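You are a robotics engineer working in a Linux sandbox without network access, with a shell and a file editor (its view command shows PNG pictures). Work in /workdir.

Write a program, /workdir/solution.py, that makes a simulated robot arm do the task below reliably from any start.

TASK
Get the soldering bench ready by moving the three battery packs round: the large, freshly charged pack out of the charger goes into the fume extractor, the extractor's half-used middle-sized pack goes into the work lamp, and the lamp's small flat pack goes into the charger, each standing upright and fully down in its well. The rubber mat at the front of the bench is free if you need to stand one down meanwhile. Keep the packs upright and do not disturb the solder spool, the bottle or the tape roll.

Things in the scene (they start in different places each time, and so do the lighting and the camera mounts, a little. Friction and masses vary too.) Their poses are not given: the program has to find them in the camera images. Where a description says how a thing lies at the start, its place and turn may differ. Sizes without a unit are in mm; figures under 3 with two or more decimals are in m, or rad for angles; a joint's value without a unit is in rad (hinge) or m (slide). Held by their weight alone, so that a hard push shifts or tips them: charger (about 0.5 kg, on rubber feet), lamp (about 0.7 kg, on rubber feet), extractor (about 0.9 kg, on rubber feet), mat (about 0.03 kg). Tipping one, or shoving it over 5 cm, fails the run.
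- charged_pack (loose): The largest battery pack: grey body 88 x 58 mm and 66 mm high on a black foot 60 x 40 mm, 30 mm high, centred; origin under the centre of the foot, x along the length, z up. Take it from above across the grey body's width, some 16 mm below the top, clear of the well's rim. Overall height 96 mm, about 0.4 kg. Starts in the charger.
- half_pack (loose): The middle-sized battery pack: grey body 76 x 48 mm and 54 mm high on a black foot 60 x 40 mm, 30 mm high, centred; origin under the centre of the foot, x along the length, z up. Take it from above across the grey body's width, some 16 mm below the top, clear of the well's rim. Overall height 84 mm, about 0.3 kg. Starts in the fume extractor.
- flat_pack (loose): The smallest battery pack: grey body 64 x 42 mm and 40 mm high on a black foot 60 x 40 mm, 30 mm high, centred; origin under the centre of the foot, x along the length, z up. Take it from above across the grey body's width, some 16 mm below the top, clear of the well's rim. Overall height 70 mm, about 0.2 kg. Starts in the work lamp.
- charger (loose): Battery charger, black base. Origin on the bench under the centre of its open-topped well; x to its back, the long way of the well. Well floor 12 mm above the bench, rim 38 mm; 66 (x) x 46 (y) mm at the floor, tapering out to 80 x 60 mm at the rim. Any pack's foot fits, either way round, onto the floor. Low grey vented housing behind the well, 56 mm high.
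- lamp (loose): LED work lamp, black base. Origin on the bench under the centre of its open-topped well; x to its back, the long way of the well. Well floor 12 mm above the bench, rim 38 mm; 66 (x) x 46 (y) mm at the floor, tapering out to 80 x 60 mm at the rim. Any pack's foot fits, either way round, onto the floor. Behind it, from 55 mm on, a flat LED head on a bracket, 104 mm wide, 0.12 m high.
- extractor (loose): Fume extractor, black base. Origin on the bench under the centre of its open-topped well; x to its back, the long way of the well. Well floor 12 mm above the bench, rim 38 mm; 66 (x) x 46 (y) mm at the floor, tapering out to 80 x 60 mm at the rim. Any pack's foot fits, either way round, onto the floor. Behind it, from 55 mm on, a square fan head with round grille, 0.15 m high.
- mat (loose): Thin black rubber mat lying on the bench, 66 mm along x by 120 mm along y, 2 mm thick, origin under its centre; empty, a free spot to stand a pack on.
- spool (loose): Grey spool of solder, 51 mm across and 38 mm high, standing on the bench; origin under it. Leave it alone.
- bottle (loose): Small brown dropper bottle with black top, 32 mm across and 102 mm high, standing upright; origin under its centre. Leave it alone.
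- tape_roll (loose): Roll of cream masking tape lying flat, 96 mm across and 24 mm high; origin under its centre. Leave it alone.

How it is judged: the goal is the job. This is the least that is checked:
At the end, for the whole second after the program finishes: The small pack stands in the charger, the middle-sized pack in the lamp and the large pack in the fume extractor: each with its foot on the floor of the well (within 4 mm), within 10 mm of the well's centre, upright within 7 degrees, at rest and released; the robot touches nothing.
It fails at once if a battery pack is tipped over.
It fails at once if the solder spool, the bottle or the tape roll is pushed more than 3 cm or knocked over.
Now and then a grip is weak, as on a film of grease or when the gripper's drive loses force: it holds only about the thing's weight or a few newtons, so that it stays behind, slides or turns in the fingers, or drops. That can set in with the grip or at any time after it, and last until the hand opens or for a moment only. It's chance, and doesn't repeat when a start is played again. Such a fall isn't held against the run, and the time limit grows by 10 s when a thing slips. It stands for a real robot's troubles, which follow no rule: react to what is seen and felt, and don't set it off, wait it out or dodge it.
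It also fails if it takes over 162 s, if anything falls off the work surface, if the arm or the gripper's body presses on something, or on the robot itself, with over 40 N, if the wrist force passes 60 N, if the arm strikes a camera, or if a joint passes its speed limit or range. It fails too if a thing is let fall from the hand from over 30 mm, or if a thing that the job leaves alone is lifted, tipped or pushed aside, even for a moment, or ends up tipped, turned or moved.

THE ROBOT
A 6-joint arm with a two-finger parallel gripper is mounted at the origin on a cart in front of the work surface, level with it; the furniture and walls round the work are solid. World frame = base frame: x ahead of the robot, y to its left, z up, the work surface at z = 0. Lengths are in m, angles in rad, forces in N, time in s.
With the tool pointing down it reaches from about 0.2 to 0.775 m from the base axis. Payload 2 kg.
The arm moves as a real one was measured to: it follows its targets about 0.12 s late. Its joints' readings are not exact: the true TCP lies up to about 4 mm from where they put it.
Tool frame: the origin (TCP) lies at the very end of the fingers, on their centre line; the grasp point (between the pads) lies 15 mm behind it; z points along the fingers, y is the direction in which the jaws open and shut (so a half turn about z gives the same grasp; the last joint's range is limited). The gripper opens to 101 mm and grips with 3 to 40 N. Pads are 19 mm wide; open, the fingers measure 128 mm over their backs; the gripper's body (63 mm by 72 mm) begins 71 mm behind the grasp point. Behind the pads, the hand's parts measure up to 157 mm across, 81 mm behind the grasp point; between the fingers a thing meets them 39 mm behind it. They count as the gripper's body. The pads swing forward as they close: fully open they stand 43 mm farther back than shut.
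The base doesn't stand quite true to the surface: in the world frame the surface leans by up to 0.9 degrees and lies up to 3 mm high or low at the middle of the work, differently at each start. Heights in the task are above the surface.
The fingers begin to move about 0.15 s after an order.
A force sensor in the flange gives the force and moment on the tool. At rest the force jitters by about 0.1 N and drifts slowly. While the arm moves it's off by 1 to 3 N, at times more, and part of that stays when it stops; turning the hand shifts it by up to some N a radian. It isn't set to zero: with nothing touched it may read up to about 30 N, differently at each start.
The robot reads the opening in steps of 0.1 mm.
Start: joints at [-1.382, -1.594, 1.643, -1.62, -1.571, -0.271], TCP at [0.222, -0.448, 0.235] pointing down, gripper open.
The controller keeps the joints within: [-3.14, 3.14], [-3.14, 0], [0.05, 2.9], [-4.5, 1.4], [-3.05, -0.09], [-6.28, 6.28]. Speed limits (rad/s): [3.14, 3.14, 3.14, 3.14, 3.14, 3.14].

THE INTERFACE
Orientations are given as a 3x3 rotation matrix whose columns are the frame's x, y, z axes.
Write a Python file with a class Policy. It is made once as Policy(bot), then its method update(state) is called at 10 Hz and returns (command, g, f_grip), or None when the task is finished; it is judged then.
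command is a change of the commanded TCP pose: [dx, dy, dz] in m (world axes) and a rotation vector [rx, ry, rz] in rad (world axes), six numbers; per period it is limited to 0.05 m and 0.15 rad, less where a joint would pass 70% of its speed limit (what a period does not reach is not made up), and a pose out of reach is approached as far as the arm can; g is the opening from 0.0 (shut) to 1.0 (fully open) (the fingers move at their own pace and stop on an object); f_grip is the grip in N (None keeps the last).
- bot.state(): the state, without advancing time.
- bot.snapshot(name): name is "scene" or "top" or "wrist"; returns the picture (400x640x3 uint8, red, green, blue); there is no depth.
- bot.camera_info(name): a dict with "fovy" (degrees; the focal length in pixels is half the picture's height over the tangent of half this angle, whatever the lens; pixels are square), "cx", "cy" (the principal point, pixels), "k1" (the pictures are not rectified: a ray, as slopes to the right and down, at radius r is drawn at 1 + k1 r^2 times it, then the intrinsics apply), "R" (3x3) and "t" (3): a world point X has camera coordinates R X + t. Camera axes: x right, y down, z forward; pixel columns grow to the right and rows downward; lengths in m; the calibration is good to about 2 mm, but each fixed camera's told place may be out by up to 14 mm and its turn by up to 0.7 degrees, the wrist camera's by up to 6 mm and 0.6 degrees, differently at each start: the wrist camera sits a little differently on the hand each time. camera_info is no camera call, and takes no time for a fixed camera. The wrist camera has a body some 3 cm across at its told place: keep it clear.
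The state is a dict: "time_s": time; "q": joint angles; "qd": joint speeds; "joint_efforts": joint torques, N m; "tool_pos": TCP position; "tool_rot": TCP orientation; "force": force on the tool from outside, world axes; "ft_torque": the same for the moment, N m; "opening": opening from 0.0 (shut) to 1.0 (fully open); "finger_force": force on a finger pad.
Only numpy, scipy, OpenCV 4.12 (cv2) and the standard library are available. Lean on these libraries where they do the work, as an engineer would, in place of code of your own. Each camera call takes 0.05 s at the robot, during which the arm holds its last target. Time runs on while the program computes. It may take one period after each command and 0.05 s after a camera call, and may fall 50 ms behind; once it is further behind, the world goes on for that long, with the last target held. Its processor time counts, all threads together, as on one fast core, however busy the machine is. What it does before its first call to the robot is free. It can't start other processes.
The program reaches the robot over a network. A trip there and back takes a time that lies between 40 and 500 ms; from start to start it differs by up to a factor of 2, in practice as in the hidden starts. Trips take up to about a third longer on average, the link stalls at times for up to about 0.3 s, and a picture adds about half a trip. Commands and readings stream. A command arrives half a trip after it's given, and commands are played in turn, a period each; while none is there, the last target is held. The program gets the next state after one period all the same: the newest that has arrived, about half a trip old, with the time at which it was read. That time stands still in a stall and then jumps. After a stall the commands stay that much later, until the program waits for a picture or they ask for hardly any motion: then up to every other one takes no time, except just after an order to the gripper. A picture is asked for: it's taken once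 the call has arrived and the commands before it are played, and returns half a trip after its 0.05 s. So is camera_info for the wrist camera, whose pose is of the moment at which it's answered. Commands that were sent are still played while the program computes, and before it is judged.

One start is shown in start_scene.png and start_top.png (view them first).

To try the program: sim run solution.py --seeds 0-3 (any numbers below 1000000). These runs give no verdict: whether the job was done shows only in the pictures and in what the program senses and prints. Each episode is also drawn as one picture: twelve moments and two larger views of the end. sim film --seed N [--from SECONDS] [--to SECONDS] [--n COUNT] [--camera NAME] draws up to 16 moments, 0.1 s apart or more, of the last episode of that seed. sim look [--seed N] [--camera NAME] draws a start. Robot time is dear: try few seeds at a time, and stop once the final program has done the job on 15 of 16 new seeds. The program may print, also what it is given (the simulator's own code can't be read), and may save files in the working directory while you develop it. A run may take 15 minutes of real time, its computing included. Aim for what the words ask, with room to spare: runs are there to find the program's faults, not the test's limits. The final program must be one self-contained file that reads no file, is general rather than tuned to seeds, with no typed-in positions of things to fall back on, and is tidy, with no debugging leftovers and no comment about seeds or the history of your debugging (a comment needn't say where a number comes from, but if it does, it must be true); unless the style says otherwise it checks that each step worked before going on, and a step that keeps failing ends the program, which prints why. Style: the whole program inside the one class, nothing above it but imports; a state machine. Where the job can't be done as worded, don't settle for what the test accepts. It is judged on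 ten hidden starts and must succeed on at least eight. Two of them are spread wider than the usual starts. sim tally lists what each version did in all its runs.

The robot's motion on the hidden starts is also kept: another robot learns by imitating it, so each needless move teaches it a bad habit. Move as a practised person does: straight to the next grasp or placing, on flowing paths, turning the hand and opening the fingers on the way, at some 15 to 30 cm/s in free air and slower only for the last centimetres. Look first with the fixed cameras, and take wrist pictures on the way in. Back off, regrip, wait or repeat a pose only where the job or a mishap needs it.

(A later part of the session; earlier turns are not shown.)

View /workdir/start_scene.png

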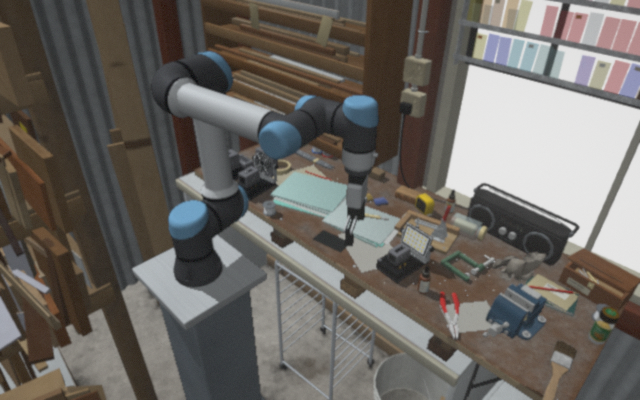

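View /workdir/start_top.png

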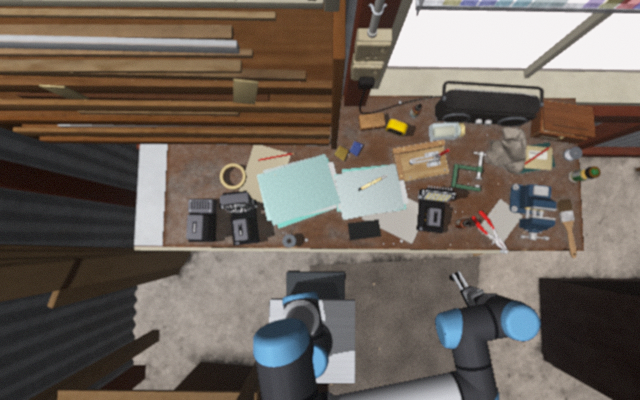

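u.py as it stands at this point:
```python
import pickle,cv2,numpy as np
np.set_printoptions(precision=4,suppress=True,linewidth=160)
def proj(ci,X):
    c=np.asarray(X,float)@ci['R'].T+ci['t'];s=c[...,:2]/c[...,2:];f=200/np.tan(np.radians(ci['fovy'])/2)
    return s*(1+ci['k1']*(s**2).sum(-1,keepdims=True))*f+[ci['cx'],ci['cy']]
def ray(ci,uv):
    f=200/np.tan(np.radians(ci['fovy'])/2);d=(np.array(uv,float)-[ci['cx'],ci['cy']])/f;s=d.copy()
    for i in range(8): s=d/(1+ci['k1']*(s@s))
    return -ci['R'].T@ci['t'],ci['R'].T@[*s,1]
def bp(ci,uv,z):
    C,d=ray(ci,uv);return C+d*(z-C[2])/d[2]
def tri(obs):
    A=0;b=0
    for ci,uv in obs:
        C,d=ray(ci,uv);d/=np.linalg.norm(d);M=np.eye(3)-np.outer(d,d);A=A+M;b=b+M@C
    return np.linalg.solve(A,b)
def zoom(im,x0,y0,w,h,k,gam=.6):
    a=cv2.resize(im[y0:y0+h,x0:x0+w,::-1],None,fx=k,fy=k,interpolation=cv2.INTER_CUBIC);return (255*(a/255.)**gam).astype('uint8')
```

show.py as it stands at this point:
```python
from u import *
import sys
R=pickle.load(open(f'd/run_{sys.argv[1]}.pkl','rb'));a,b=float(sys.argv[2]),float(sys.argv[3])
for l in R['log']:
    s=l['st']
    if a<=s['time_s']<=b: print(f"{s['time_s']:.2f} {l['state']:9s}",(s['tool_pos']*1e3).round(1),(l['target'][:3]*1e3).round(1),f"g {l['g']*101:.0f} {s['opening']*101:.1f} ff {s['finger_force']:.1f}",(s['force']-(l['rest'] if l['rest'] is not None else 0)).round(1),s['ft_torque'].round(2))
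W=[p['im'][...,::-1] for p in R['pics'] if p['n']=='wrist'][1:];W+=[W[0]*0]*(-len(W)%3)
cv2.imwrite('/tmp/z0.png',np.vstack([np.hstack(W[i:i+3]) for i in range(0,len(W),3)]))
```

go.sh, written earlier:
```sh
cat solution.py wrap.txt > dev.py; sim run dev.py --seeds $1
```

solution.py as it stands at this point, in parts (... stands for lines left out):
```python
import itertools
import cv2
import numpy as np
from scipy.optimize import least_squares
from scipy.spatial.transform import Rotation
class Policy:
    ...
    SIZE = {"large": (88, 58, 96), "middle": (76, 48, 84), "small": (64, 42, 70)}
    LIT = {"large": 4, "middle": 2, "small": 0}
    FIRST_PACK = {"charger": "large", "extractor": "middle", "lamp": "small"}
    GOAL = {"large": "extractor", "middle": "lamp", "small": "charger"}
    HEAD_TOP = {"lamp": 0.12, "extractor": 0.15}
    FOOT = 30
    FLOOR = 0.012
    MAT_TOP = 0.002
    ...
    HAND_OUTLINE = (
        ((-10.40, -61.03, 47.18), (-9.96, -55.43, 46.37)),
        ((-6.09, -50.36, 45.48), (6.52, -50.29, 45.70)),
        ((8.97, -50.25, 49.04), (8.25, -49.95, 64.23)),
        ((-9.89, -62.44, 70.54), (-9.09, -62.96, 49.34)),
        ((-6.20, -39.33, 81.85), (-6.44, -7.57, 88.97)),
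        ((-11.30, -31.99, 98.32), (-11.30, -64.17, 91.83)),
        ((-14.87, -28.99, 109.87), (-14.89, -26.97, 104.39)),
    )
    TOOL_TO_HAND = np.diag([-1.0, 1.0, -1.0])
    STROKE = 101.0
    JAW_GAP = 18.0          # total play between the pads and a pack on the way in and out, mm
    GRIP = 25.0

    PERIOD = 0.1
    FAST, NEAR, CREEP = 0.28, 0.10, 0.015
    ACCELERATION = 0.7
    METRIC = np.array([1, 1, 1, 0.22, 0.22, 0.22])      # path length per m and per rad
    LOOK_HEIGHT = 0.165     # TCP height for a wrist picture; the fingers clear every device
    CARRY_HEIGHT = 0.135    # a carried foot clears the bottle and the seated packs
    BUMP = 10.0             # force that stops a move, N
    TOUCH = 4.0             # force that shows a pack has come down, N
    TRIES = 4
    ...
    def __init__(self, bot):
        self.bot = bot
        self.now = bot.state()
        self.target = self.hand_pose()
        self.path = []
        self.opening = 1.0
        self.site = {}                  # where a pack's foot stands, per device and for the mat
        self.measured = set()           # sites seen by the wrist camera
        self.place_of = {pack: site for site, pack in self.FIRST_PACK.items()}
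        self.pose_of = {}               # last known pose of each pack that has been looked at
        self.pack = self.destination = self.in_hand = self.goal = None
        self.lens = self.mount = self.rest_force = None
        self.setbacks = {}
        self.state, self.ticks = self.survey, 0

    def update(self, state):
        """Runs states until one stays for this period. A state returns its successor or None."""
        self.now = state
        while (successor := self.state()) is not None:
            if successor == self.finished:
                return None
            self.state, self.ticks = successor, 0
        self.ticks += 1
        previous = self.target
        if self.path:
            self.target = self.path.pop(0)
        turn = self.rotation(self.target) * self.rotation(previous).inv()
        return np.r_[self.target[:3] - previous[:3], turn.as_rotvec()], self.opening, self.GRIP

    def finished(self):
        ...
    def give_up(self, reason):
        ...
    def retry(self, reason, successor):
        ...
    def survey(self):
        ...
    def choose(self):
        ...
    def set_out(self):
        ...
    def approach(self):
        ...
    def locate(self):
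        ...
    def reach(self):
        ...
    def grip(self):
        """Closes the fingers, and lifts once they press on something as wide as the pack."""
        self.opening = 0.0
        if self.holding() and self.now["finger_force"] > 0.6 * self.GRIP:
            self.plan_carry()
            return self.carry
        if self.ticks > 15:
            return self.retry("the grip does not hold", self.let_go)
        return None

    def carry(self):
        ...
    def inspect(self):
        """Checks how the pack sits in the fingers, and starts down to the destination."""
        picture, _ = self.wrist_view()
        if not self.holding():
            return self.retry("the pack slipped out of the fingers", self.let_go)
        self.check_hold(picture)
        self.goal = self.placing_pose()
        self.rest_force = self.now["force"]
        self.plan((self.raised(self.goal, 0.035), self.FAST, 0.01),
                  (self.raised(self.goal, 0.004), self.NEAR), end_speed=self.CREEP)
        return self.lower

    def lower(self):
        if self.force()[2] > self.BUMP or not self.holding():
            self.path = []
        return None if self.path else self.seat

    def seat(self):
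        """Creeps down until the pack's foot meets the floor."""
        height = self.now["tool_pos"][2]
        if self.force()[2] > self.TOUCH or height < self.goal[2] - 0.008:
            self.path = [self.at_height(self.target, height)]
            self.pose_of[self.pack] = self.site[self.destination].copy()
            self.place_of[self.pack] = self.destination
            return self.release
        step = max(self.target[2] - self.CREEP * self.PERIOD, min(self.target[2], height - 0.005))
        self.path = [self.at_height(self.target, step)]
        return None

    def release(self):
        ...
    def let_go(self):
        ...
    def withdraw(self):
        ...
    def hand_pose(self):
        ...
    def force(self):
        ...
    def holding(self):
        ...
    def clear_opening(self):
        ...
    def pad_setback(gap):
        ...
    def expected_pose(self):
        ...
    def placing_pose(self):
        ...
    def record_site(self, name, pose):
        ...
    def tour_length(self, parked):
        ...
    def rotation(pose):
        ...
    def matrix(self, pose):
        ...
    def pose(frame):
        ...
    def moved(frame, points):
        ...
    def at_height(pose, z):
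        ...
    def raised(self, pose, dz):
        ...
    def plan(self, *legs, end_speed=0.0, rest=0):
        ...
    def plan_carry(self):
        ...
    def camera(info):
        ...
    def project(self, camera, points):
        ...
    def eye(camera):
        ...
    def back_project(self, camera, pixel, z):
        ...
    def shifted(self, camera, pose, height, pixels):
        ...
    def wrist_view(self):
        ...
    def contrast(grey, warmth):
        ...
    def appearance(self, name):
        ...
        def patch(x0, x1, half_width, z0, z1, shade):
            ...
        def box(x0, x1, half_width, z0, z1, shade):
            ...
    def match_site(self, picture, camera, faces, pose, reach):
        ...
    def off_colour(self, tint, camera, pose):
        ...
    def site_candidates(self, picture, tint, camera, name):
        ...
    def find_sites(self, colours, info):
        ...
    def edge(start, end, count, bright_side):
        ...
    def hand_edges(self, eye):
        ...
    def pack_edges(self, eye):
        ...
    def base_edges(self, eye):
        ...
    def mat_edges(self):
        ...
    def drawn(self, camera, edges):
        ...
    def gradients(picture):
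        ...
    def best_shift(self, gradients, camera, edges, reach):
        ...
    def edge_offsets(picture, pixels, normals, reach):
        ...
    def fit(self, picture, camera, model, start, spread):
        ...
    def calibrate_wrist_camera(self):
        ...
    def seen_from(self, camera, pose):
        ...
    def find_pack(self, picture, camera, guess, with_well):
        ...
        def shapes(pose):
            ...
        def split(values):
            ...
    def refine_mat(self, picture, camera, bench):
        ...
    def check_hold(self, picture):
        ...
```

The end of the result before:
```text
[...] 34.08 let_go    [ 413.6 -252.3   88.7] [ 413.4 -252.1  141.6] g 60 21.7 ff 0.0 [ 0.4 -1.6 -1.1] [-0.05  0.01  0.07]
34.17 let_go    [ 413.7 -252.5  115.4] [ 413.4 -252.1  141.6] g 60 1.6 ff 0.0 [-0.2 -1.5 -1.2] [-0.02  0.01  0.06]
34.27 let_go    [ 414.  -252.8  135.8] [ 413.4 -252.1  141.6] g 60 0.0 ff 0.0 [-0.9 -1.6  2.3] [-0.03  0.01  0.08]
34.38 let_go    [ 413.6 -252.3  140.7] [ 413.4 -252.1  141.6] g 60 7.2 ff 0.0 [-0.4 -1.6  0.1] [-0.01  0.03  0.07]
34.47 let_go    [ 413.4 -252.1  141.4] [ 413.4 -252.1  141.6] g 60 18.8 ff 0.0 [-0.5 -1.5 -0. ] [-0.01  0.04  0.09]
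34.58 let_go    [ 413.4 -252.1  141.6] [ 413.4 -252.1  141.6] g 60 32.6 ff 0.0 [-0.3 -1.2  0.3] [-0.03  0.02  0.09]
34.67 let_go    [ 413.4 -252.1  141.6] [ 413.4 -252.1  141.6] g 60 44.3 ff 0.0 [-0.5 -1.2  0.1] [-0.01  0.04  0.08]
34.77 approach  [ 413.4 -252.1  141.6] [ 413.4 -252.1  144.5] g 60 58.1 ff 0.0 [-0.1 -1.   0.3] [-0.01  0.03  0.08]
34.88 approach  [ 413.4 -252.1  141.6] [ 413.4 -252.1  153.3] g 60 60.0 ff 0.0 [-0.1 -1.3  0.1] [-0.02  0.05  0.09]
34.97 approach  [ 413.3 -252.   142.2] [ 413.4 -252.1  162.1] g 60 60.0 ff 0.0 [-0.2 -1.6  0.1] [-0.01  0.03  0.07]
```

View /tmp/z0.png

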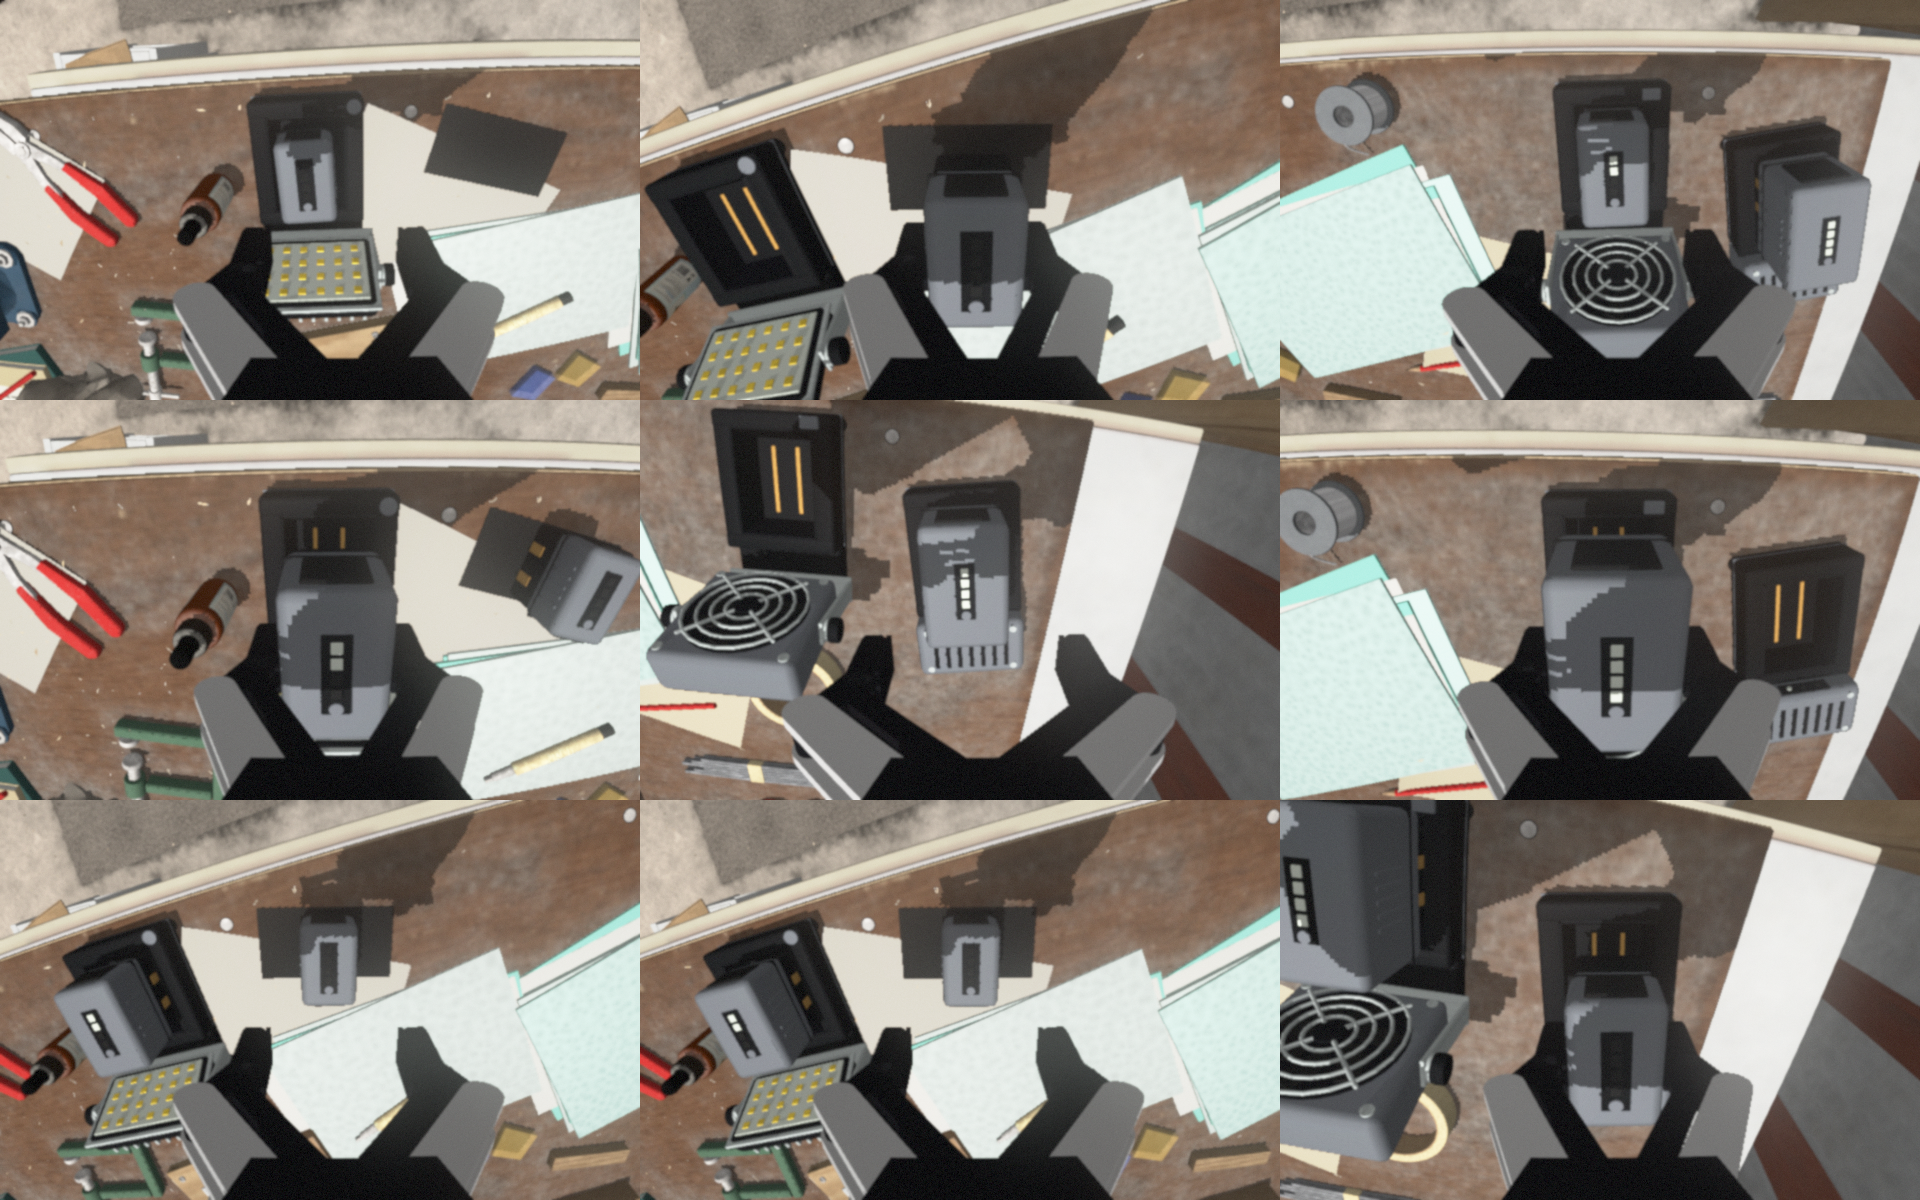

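```bash
cd /workdir; python3 - <<'E'
s=open('solution.py').read()
s=s.replace("    GRIP = 25.0\n","    FIRM, LIGHT = 22.0, 7.0     # grip for carrying, and one that yields as the pack comes down, N\n")
s=s.replace("self.opening, self.GRIP","self.opening, self.squeeze").replace("        self.opening = 1.0\n","        self.opening, self.squeeze = 1.0, self.FIRM\n")
s=s.replace("        self.opening = 0.0\n","        self.opening, self.squeeze = 0.0, self.FIRM\n").replace("0.6 * self.GRIP","0.6 * self.FIRM")
s=s.replace('''    def lower(self):
''','''    def lower(self):
        if len(self.path) <= 3:
            self.squeeze = self.LIGHT
''')
s=s.replace("self.path = [self.at_height(self.target, height)]","self.path = [self.at_height(self.target, height + 0.0005)]")
s=s.replace('''        self.check_hold(picture)
''','''        held, support = self.check_hold(picture)
        if support > 0.5:
            self.in_hand = self.matrix(held * (1, 0, 1, 0, 1, 0))
''')
open('solution.py','w').write(s)
E
sh go.sh 2-5
```

```text
seed 2: ran (41.49 s, 0.59 s of it while the program computed)
  peaks (forces smoothed over 0.04 s; joint_speed as a share of its limit): {'wrist_N': 14.38, 'joint_speed': 0.44}
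  printed:
          fit [0.3 3.6 2.1 4.  4.6 0.7] 0.94
    0.0 approach small->mat 
          fit [426.9 246.2  12.5 -73.   -1.1  -3.9  -8.3] 0.83
          fit [426.9 246.2  12.5 -72.9  -1.1  -3.9  -8.3] 0.83
          fit [ -0.9  -3.3 -29.3  -6.7  -5.2 -63. ] 0.77
    11.2 release small->mat dz=-5.4 F=[-0.5 -2.7  5. ]
    11.6 approach middle->lamp 
          fit [ 418.6 -488.3    2.2  -28.7    1.     0.8   17.3] 0.95
          fit [ 418.6 -488.3    2.1  -28.9    1.     0.8   17.5] 0.94
          fit [ 393.6 -347.8   11.1 -149.9] 0.56
          fit [  0.7   1.3 -43.7   0.5 -15.3  16. ] 0.88
    19.8 release middle->lamp dz=5.7 F=[-0.2  0.8  6.3]
    20.3 approach large->extractor 
          fit [543.9 429.6  11.2 -17.8  -1.2   0.2   0.8] 0.91
          fit [543.9 429.6  11.2 -17.8  -1.2   0.2   0.7] 0.91
          fit [ -0.3   0.5 -51.5  -2.2  -7.1   4.1] 0.79
    29.8 release large->extractor dz=2.7 F=[-3.9  1.8 14.4]
    30.1 approach small->charger 
          fit [ 393.1 -344.9   -6.2 -185.9    0.     0.     0. ] 0.76
          fit [ 393.1 -344.9   -6.2 -186.     0.     0.     0. ] 0.76
          fit [  1.1   0.4 -31.4   2.5 -11.    3.1] 0.91
    39.1 release small->charger dz=2.8 F=[-1.4 -0.9  6.5]
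    39.4 withdraw small->charger 
    Done: all three packs are seated in their new wells.
    log 12961
seed 3: ran (38.77 s, 0.57 s of it while the program computed)
  peaks (forces smoothed over 0.04 s; joint_speed as a share of its limit): {'wrist_N': 16.22, 'joint_speed': 0.42}
  printed:
          fit [ 0.5 -0.7 -2.2 -3.  -2.8 -3.8] 0.95
    0.0 approach small->mat 
          fit [ 420.4 -415.8    2.5  -69.3    0.4    0.7  -15.4] 0.83
          fit [ 420.4 -415.8    2.4  -69.3    0.4    0.7  -15.4] 0.83
          fit [ 385.2 -170.5   -4.4   26.2] 0.69
          fit [  0.8   0.9 -30.8  10.3 -25.2  12. ] 0.89
    8.4 release small->mat dz=1.0 F=[-5.7  2.7 13.4]
    8.8 approach middle->lamp 
          fit [411.9 280.1   5.7  -8.9   1.1  -0.6  29. ] 0.94
          fit [411.9 280.1   5.7  -8.9   1.1  -0.6  29. ] 0.94
          fit [  1.1   0.7 -43.1  -1.2 -18.9   7.7] 0.86
    18.0 release middle->lamp dz=3.4 F=[-1.9  0.8 10.2]
    18.3 approach large->extractor 
          fit [459.  409.4   7.4  41.2   1.7  -1.1   7.7] 0.9
          fit [458.6 409.3   8.9  41.6   2.   -0.5  10.9] 0.88
          fit [  1.3   0.4 -54.2  -1.6 -12.7   3.6] 0.76
    26.8 release large->extractor dz=3.2 F=[-3.4 -1.1 11. ]
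    27.1 approach small->charger 
          fit [ 383.3 -171.1   -4.1   35.9    0.     0.     0. ] 0.97
          fit [ 383.2 -171.1   -4.1   36.     0.     0.     0. ] 0.97
          fit [  2.5   0.9 -33.2   2.5 -30.4  11.9] 0.92
    36.4 release small->charger dz=0.6 F=[-2.7  0.6  7.4]
    36.7 withdraw small->charger 
    Done: all three packs are seated in their new wells.
    log 1489
seed 4: ran (39.41 s, 0.57 s of it while the program computed)
  peaks (forces smoothed over 0.04 s; joint_speed as a share of its limit): {'wrist_N': 15.65, 'joint_speed': 0.42}
  printed:
          fit [-0.3 -3.2  4.4 -7.4  1.  -2.5] 0.99
    0.0 approach middle->mat 
          fit [451.5 258.7  10.1  83.1   0.8  -0.1   2. ] 0.94
          fit [451.5 258.7  10.   83.2   0.8  -0.1   1.9] 0.94
          fit [ -1.4   0.4 -43.1  -3.1   4.    2.7] 0.79
    10.4 release middle->mat dz=4.6 F=[-3.7  1.6 11.2]
    10.8 approach large->extractor 
          fit [ 421.2 -434.4   11.4  -96.1   -0.1   -0.7   16.7] 0.93
          fit [ 421.2 -434.4   11.4  -96.1   -0.1   -0.7   16.7] 0.93
          fit [ 401.6 -305.5    2.1 -266.8] 0.54
          fit [ -0.2   0.4 -51.2  -2.2  -8.    3.2] 0.76
    18.6 release large->extractor dz=3.0 F=[-4.3 -0.4 14. ]
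    18.9 approach small->charger 
          fit [569.5 433.2   7.  121.7   1.   -2.3  10.4] 0.92
          fit [569.5 433.2   7.  121.7   1.   -2.3  10.4] 0.92
          fit [  0.3   0.4 -30.3  -1.4 -12.2   2.6] 0.92
    28.1 release small->charger dz=3.1 F=[-2.   0.1  9.4]
    28.4 approach middle->lamp 
          fit [ 396.8 -299.3    2.2 -243.8    0.     0.     0. ] 0.82
          fit [ 396.8 -299.3    2.2 -243.8    0.     0.     0. ] 0.82
          fit [ 402.9 -305.3   -0.7 -287.9] 0.56
          fit [  0.3   0.1 -43.1   2.6  -6.   -1.4] 0.82
    36.9 release middle->lamp dz=3.9 F=[-1.4 -1.2  7.6]
    37.1 withdraw middle->lamp 
    Done: all three packs are seated in their new wells.
    log 61439
seed 5: ran (41.33 s, 0.59 s of it while the program computed)
  peaks (forces smoothed over 0.04 s; joint_speed as a share of its limit): {'wrist_N': 16.66, 'joint_speed': 0.42}
  printed:
          fit [ 1.7 -5.1  1.5  4.7 -0.4  0.4] 0.98
    0.0 approach large->mat 
          fit [ 420.3 -393.5    1.1  -64.6   -1.6   -0.4   10. ] 0.86
          fit [ 420.3 -393.5    1.1  -64.6   -1.6   -0.4   10.1] 0.86
          fit [ 413.8 -110.2   -2.6  169.5] 0.6
          fit [  0.2   0.6 -51.4   2.2 -14.1   4.7] 0.8
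    8.7 release large->mat dz=1.8 F=[-3.9  0.7 16.1]
    9.1 approach small->charger 
          fit [ 422.4  252.4   10.7 -105.6    1.3   -1.3   -1.4] 0.93
          fit [ 422.4  252.4   10.7 -105.6    1.3   -1.3   -1.5] 0.92
          fit [  0.9   1.3 -31.3   7.4  -8.7  15.7] 0.86
    17.8 release small->charger dz=3.3 F=[-3.1  1.3 13.7]
    18.1 approach middle->lamp 
          fit [462.4 393.3  11.8 -55.2   0.4  -0.2  -0.8] 0.92
          fit [462.4 393.3  11.8 -55.3   0.4  -0.2  -0.7] 0.92
    Trying again: the pack slipped out of the fingers (middle pack)
    24.2 let_go middle->lamp 
    25.0 approach middle->lamp 
          fit [462.  393.   13.4 -58.5   0.    0.    0. ] 0.91
          fit [462.  393.   13.4 -58.5   0.    0.    0. ] 0.91
          fit [  0.9   0.8 -44.7  -0.3  -9.3   7.7] 0.82
    29.9 release middle->lamp dz=2.7 F=[-3.8 -1.3 11.8]
    30.3 approach large->extractor 
          fit [ 412.4 -111.8   -4.9  164.4    0.     0.     0. ] 0.83
          fit [ 412.4 -111.8   -5.   164.4    0.     0.     0. ] 0.83
          fit [  0.5   1.8 -51.1   4.5  -9.4  19.8] 0.74
    38.9 release large->extractor dz=3.1 F=[-3.3  0.3  8.8]
    39.2 withdraw large->extractor 
    Done: all three packs are seated in their new wells.
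    log 99139
seed 2 drawn, picture: /workdir/pics/film_19_2.png
seed 3 drawn, picture: /workdir/pics/film_19_3.png
seed 4 drawn, picture: /workdir/pics/film_19_4.png
seed 5 drawn, picture: /workdir/pics/film_19_5.png
4 run
```

```bash
cd /workdir; cat > ov.py <<'E'
from u import *
import sys
from solution import Policy
def load(tag):
    R=pickle.load(open(f'd/run_{tag}.pkl','rb'));return R
def setup(R,q):
    p=object.__new__(Policy);p.lens,p.mount=R['lens'],R['mount'];p.now=q['st'];p.pack=q['pack'];p.site={k:v.copy() for k,v in q['site'].items()};p.place_of=q['place'];p.measured=set(q['measured']);p.pose_of=q['pose_of'];p.in_hand=q['in_hand']
    return p,q['im'].mean(2,dtype='f'),(p.lens,p.mount@np.linalg.inv(p.matrix(p.hand_pose())))
def over(R,q,K=1.5):
    p,im,cam=setup(R,q);a=zoom(q['im'],0,0,640,400,K,.7)
    def fit(pic,c,model,*r):
        x,s=Policy.fit(p,pic,c,model,*r);E.append((c,model(x)));return x,s
    E=[];p.fit=fit
    if q['state']=='locate':
        pl=p.place_of[p.pack];r=p.find_pack(im,cam,p.expected_pose(),pl!='mat' and pl not in p.measured);E[:]=E[-1:]
        if 'mat' not in p.measured and r: p.record_site(pl,r[1]);p.refine_mat(im,cam,r[0][2]-.012)
    else: p.check_hold(im)
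    for c,e in E:
        for u in p.project(c,e[:,0]): cv2.circle(a,tuple(((u+.5)*K).astype(int)),1,(0,0,255),-1)
    return a
if __name__=='__main__':
    W=[]
    for t in sys.argv[1:]:
        tag,ix=t.split(':');R=load(tag);P=[q for q in R['pics'] if q['state']!='survey']
        W+=[over(R,P[int(i)]) for i in ix.split(',')]
    W+=[W[0]*0]*(len(W)%2)
    cv2.imwrite('/tmp/z0.png',np.vstack([np.hstack(W[i:i+2]) for i in range(0,len(W),2)]))
E
python3 ov.py 12961:0,1,2,3 1489:0 99139:0; python3 show.py 12961 6.5 8 ; python3 show.py 12961 19 20.2; python3 show.py 99139 22.6 24.4;python3 ov.py 12961:0,1,2,3 1489:0 99139:0
```

View /tmp/z0.png

```text
6.57 carry     [426.9 245.9  83.6] [425.7 225.1 149.6] g 0 43.1 ff 20.6 [ 1.   1.3 -4.2] [-0.05 -0.01  0.07]
6.67 carry     [427.  243.3 107.9] [424.5 203.3 162.8] g 0 43.1 ff 20.6 [-0.9  0.5 -4.1] [-0.   -0.    0.07]
6.77 carry     [426.8 234.8 132.2] [422.9 176.  168.2] g 0 43.1 ff 20.6 [ 1.7  2.4 -2.6] [ 0.03 -0.01  0.04]
6.87 carry     [425.9 218.8 151. ] [421.3 148.1 168.5] g 0 43.1 ff 20.6 [ 0.6  2.1 -0.6] [0.03 0.01 0.05]
6.97 carry     [424.6 196.1 162.4] [419.7 120.2 168.5] g 0 43.1 ff 20.6 [ 0.3  1.1 -1.7] [-0.03  0.01  0.05]
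7.07 carry     [423.1 169.5 167.2] [418.1  92.3 168.5] g 0 43.1 ff 20.6 [-0.5  1.4 -2.2] [-0.09 -0.01  0.07]
7.17 carry     [421.5 141.9 168.2] [416.5  64.4 168.5] g 0 43.1 ff 20.6 [ 0.5 -0.  -1.8] [-0.3   0.02  0.07]
7.27 carry     [419.9 115.6 168.4] [414.9  36.5 168.5] g 0 43.1 ff 20.6 [-0.1  0.4 -0.6] [-0.07 -0.01  0.07]
7.37 carry     [418.3  88.3 168.4] [413.3   8.6 168.5] g 0 43.1 ff 20.6 [-0.7  1.7 -2.1] [-0.09 -0.01  0.06]
7.47 carry     [416.8  60.6 168.4] [411.7 -19.3 168.5] g 0 43.1 ff 20.6 [ 0.4  0.9 -2.3] [-0.11 -0.02  0.07]
7.57 carry     [415.2  32.7 168.4] [410.1 -47.2 168.5] g 0 43.1 ff 20.6 [ 0.1  1.6 -1.7] [-0.1  -0.01  0.07]
7.67 carry     [413.6   4.9 168.4] [408.6 -75.1 168.5] g 0 43.1 ff 20.6 [ 0.8  1.6 -2.1] [-0.09 -0.01  0.08]
7.77 carry     [412.  -23.  168.4] [ 407.  -103.   168.5] g 0 43.1 ff 20.6 [-1.7  1.8 -2.9] [-0.1  -0.01  0.07]
7.88 carry     [410.3 -53.2 168.3] [ 405.4 -130.9  168.5] g 0 43.1 ff 20.6 [-0.9  0.2 -2.3] [-0.11  0.    0.07]
7.97 carry     [408.7 -81.  168.4] [ 403.8 -158.8  168.5] g 0 43.1 ff 20.6 [-0.8  1.  -1.8] [-0.11 -0.01  0.07]
19.17 lower     [425.5 242.2 108.1] [425.8 242.3  72.7] g 0 47.7 ff 22.4 [ 0.1  0.2 -0.2] [-0.11 -0.03  0.07]
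19.26 lower     [425.7 242.3 106.1] [425.8 242.3  64.2] g 0 47.7 ff 22.4 [-0.  -0.5  2.2] [-0.08 -0.03  0.07]
19.36 lower     [425.9 242.3  96.8] [425.8 242.3  60.2] g 0 47.7 ff 22.5 [ 0.3 -0.1 -0.4] [-0.1  -0.04  0.06]
19.46 seat      [425.7 242.2  85.1] [425.8 242.3  60.2] g 0 48.2 ff 8.1 [ 1.   0.1 -0.9] [-0.1  -0.03  0.05]
19.57 seat      [425.6 242.2  74.5] [425.8 242.3  60.2] g 0 48.2 ff 8.1 [ 0.1  0.  -0.2] [-0.1  -0.06  0.08]
19.66 seat      [425.5 242.2  66.9] [425.8 242.3  60.2] g 0 48.2 ff 8.1 [ 1.2 -0.3 -0.8] [-0.11 -0.03  0.05]
19.76 release   [425.6 242.3  61.9] [425.8 242.3  62.4] g 66 48.1 ff 6.0 [-0.2  0.8  6.3] [0.33 0.32 0.05]
19.86 release   [425.9 242.6  60.7] [425.8 242.3  62.4] g 66 48.0 ff 6.1 [-2.1  1.4 10.2] [0.4  0.69 0.03]
19.96 release   [426.  242.6  60.6] [425.8 242.3  62.4] g 66 48.0 ff 6.2 [-2.   1.7 11.4] [0.29 0.83 0.04]
20.06 release   [425.9 242.6  60.8] [425.8 242.3  62.4] g 66 48.0 ff 6.3 [-0.5  1.6  5.7] [0.4  0.2  0.08]
20.16 release   [425.7 242.3  61.6] [425.8 242.3  62.4] g 66 51.0 ff 0.4 [-0.1  1.6  2.7] [0.3  0.02 0.08]
22.68 reach     [464.4 393.6 135.7] [462.4 393.3  87.3] g 66 66.0 ff 0.0 [-0.  -0.   1.2] [-0.66 -0.36 -0.01]
22.78 reach     [463.4 393.5 117.2] [462.4 393.3  78.1] g 66 66.0 ff 0.0 [ 0.  -0.2  1.3] [-0.67 -0.36 -0.03]
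22.88 reach     [462.6 393.4 100.3] [462.4 393.3  68.9] g 66 66.0 ff 0.0 [-0.8 -0.2 -0.4] [-0.68 -0.32 -0.03]
22.98 reach     [462.4 393.3  88.7] [462.4 393.3  60.6] g 66 66.0 ff 0.0 [ 0.2  0.1 -0.8] [-0.64 -0.36 -0.02]
23.08 reach     [462.4 393.4  77.8] [462.4 393.3  57.7] g 66 66.0 ff 0.0 [ 0.6 -0.  -0. ] [-0.63 -0.35 -0.01]
23.18 grip      [462.4 393.4  68.7] [462.4 393.3  57.7] g 0 66.0 ff 0.0 [-0.3 -0.1  0.3] [-0.69 -0.38 -0.01]
23.28 grip      [462.2 393.3  61.6] [462.4 393.3  57.7] g 0 66.0 ff 0.0 [-1.3  0.4  0.3] [-0.62 -0.34 -0.01]
23.38 grip      [462.2 393.3  58.6] [462.4 393.3  57.7] g 0 66.0 ff 0.0 [-0.4 -0.4  1. ] [-0.7  -0.38 -0.04]
23.48 grip      [462.3 393.3  57.8] [462.4 393.3  57.7] g 0 58.8 ff 0.0 [-0.1 -0.2  0.7] [-0.67 -0.37 -0.01]
23.57 carry     [462.4 393.3  57.7] [462.4 393.3  61.1] g 0 47.7 ff 22.7 [-1.4 -1.1  9.4] [-0.77  0.   -0.03]
23.68 carry     [462.4 393.3  57.8] [462.4 393.3  71.2] g 0 47.7 ff 22.3 [-0.7 -1.5  2.9] [-0.95 -0.19 -0.04]
23.78 carry     [462.2 393.2  58.4] [462.4 393.3  88.1] g 0 47.8 ff 14.7 [-0.2 -0.6 -1.8] [-0.69 -0.37 -0.02]
23.88 carry     [462.1 393.2  63. ] [462.4 393.3 111.7] g 0 48.0 ff 6.8 [-0.   0.5 -1.8] [-0.64 -0.35 -0.01]
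23.98 carry     [462.2 393.2  73.5] [462.4 393.3 139.2] g 0 48.0 ff 6.3 [-0.3 -0.9 -1.7] [-0.69 -0.35  0.01]
24.07 carry     [462.3 393.2  89. ] [461.4 390.  165.1] g 0 47.7 ff 6.7 [-0.3 -1.2 -1.9] [-0.79 -0.33 -0.02]
24.18 let_go    [462.5 393.4 113.9] [461.4 390.  165.1] g 66 29.7 ff 0.0 [ 0.2 -0.4  0. ] [-0.62 -0.39  0.  ]
24.28 let_go    [462.5 392.6 140.2] [461.4 390.  165.1] g 66 9.6 ff 0.0 [-0.3  0.9  0.1] [-0.58 -0.32 -0.03]
24.38 let_go    [462.3 391.  159.8] [461.4 390.  165.1] g 66 0.0 ff 0.0 [-0.2 -0.7  1.8] [-0.63 -0.33 -0.02]
```

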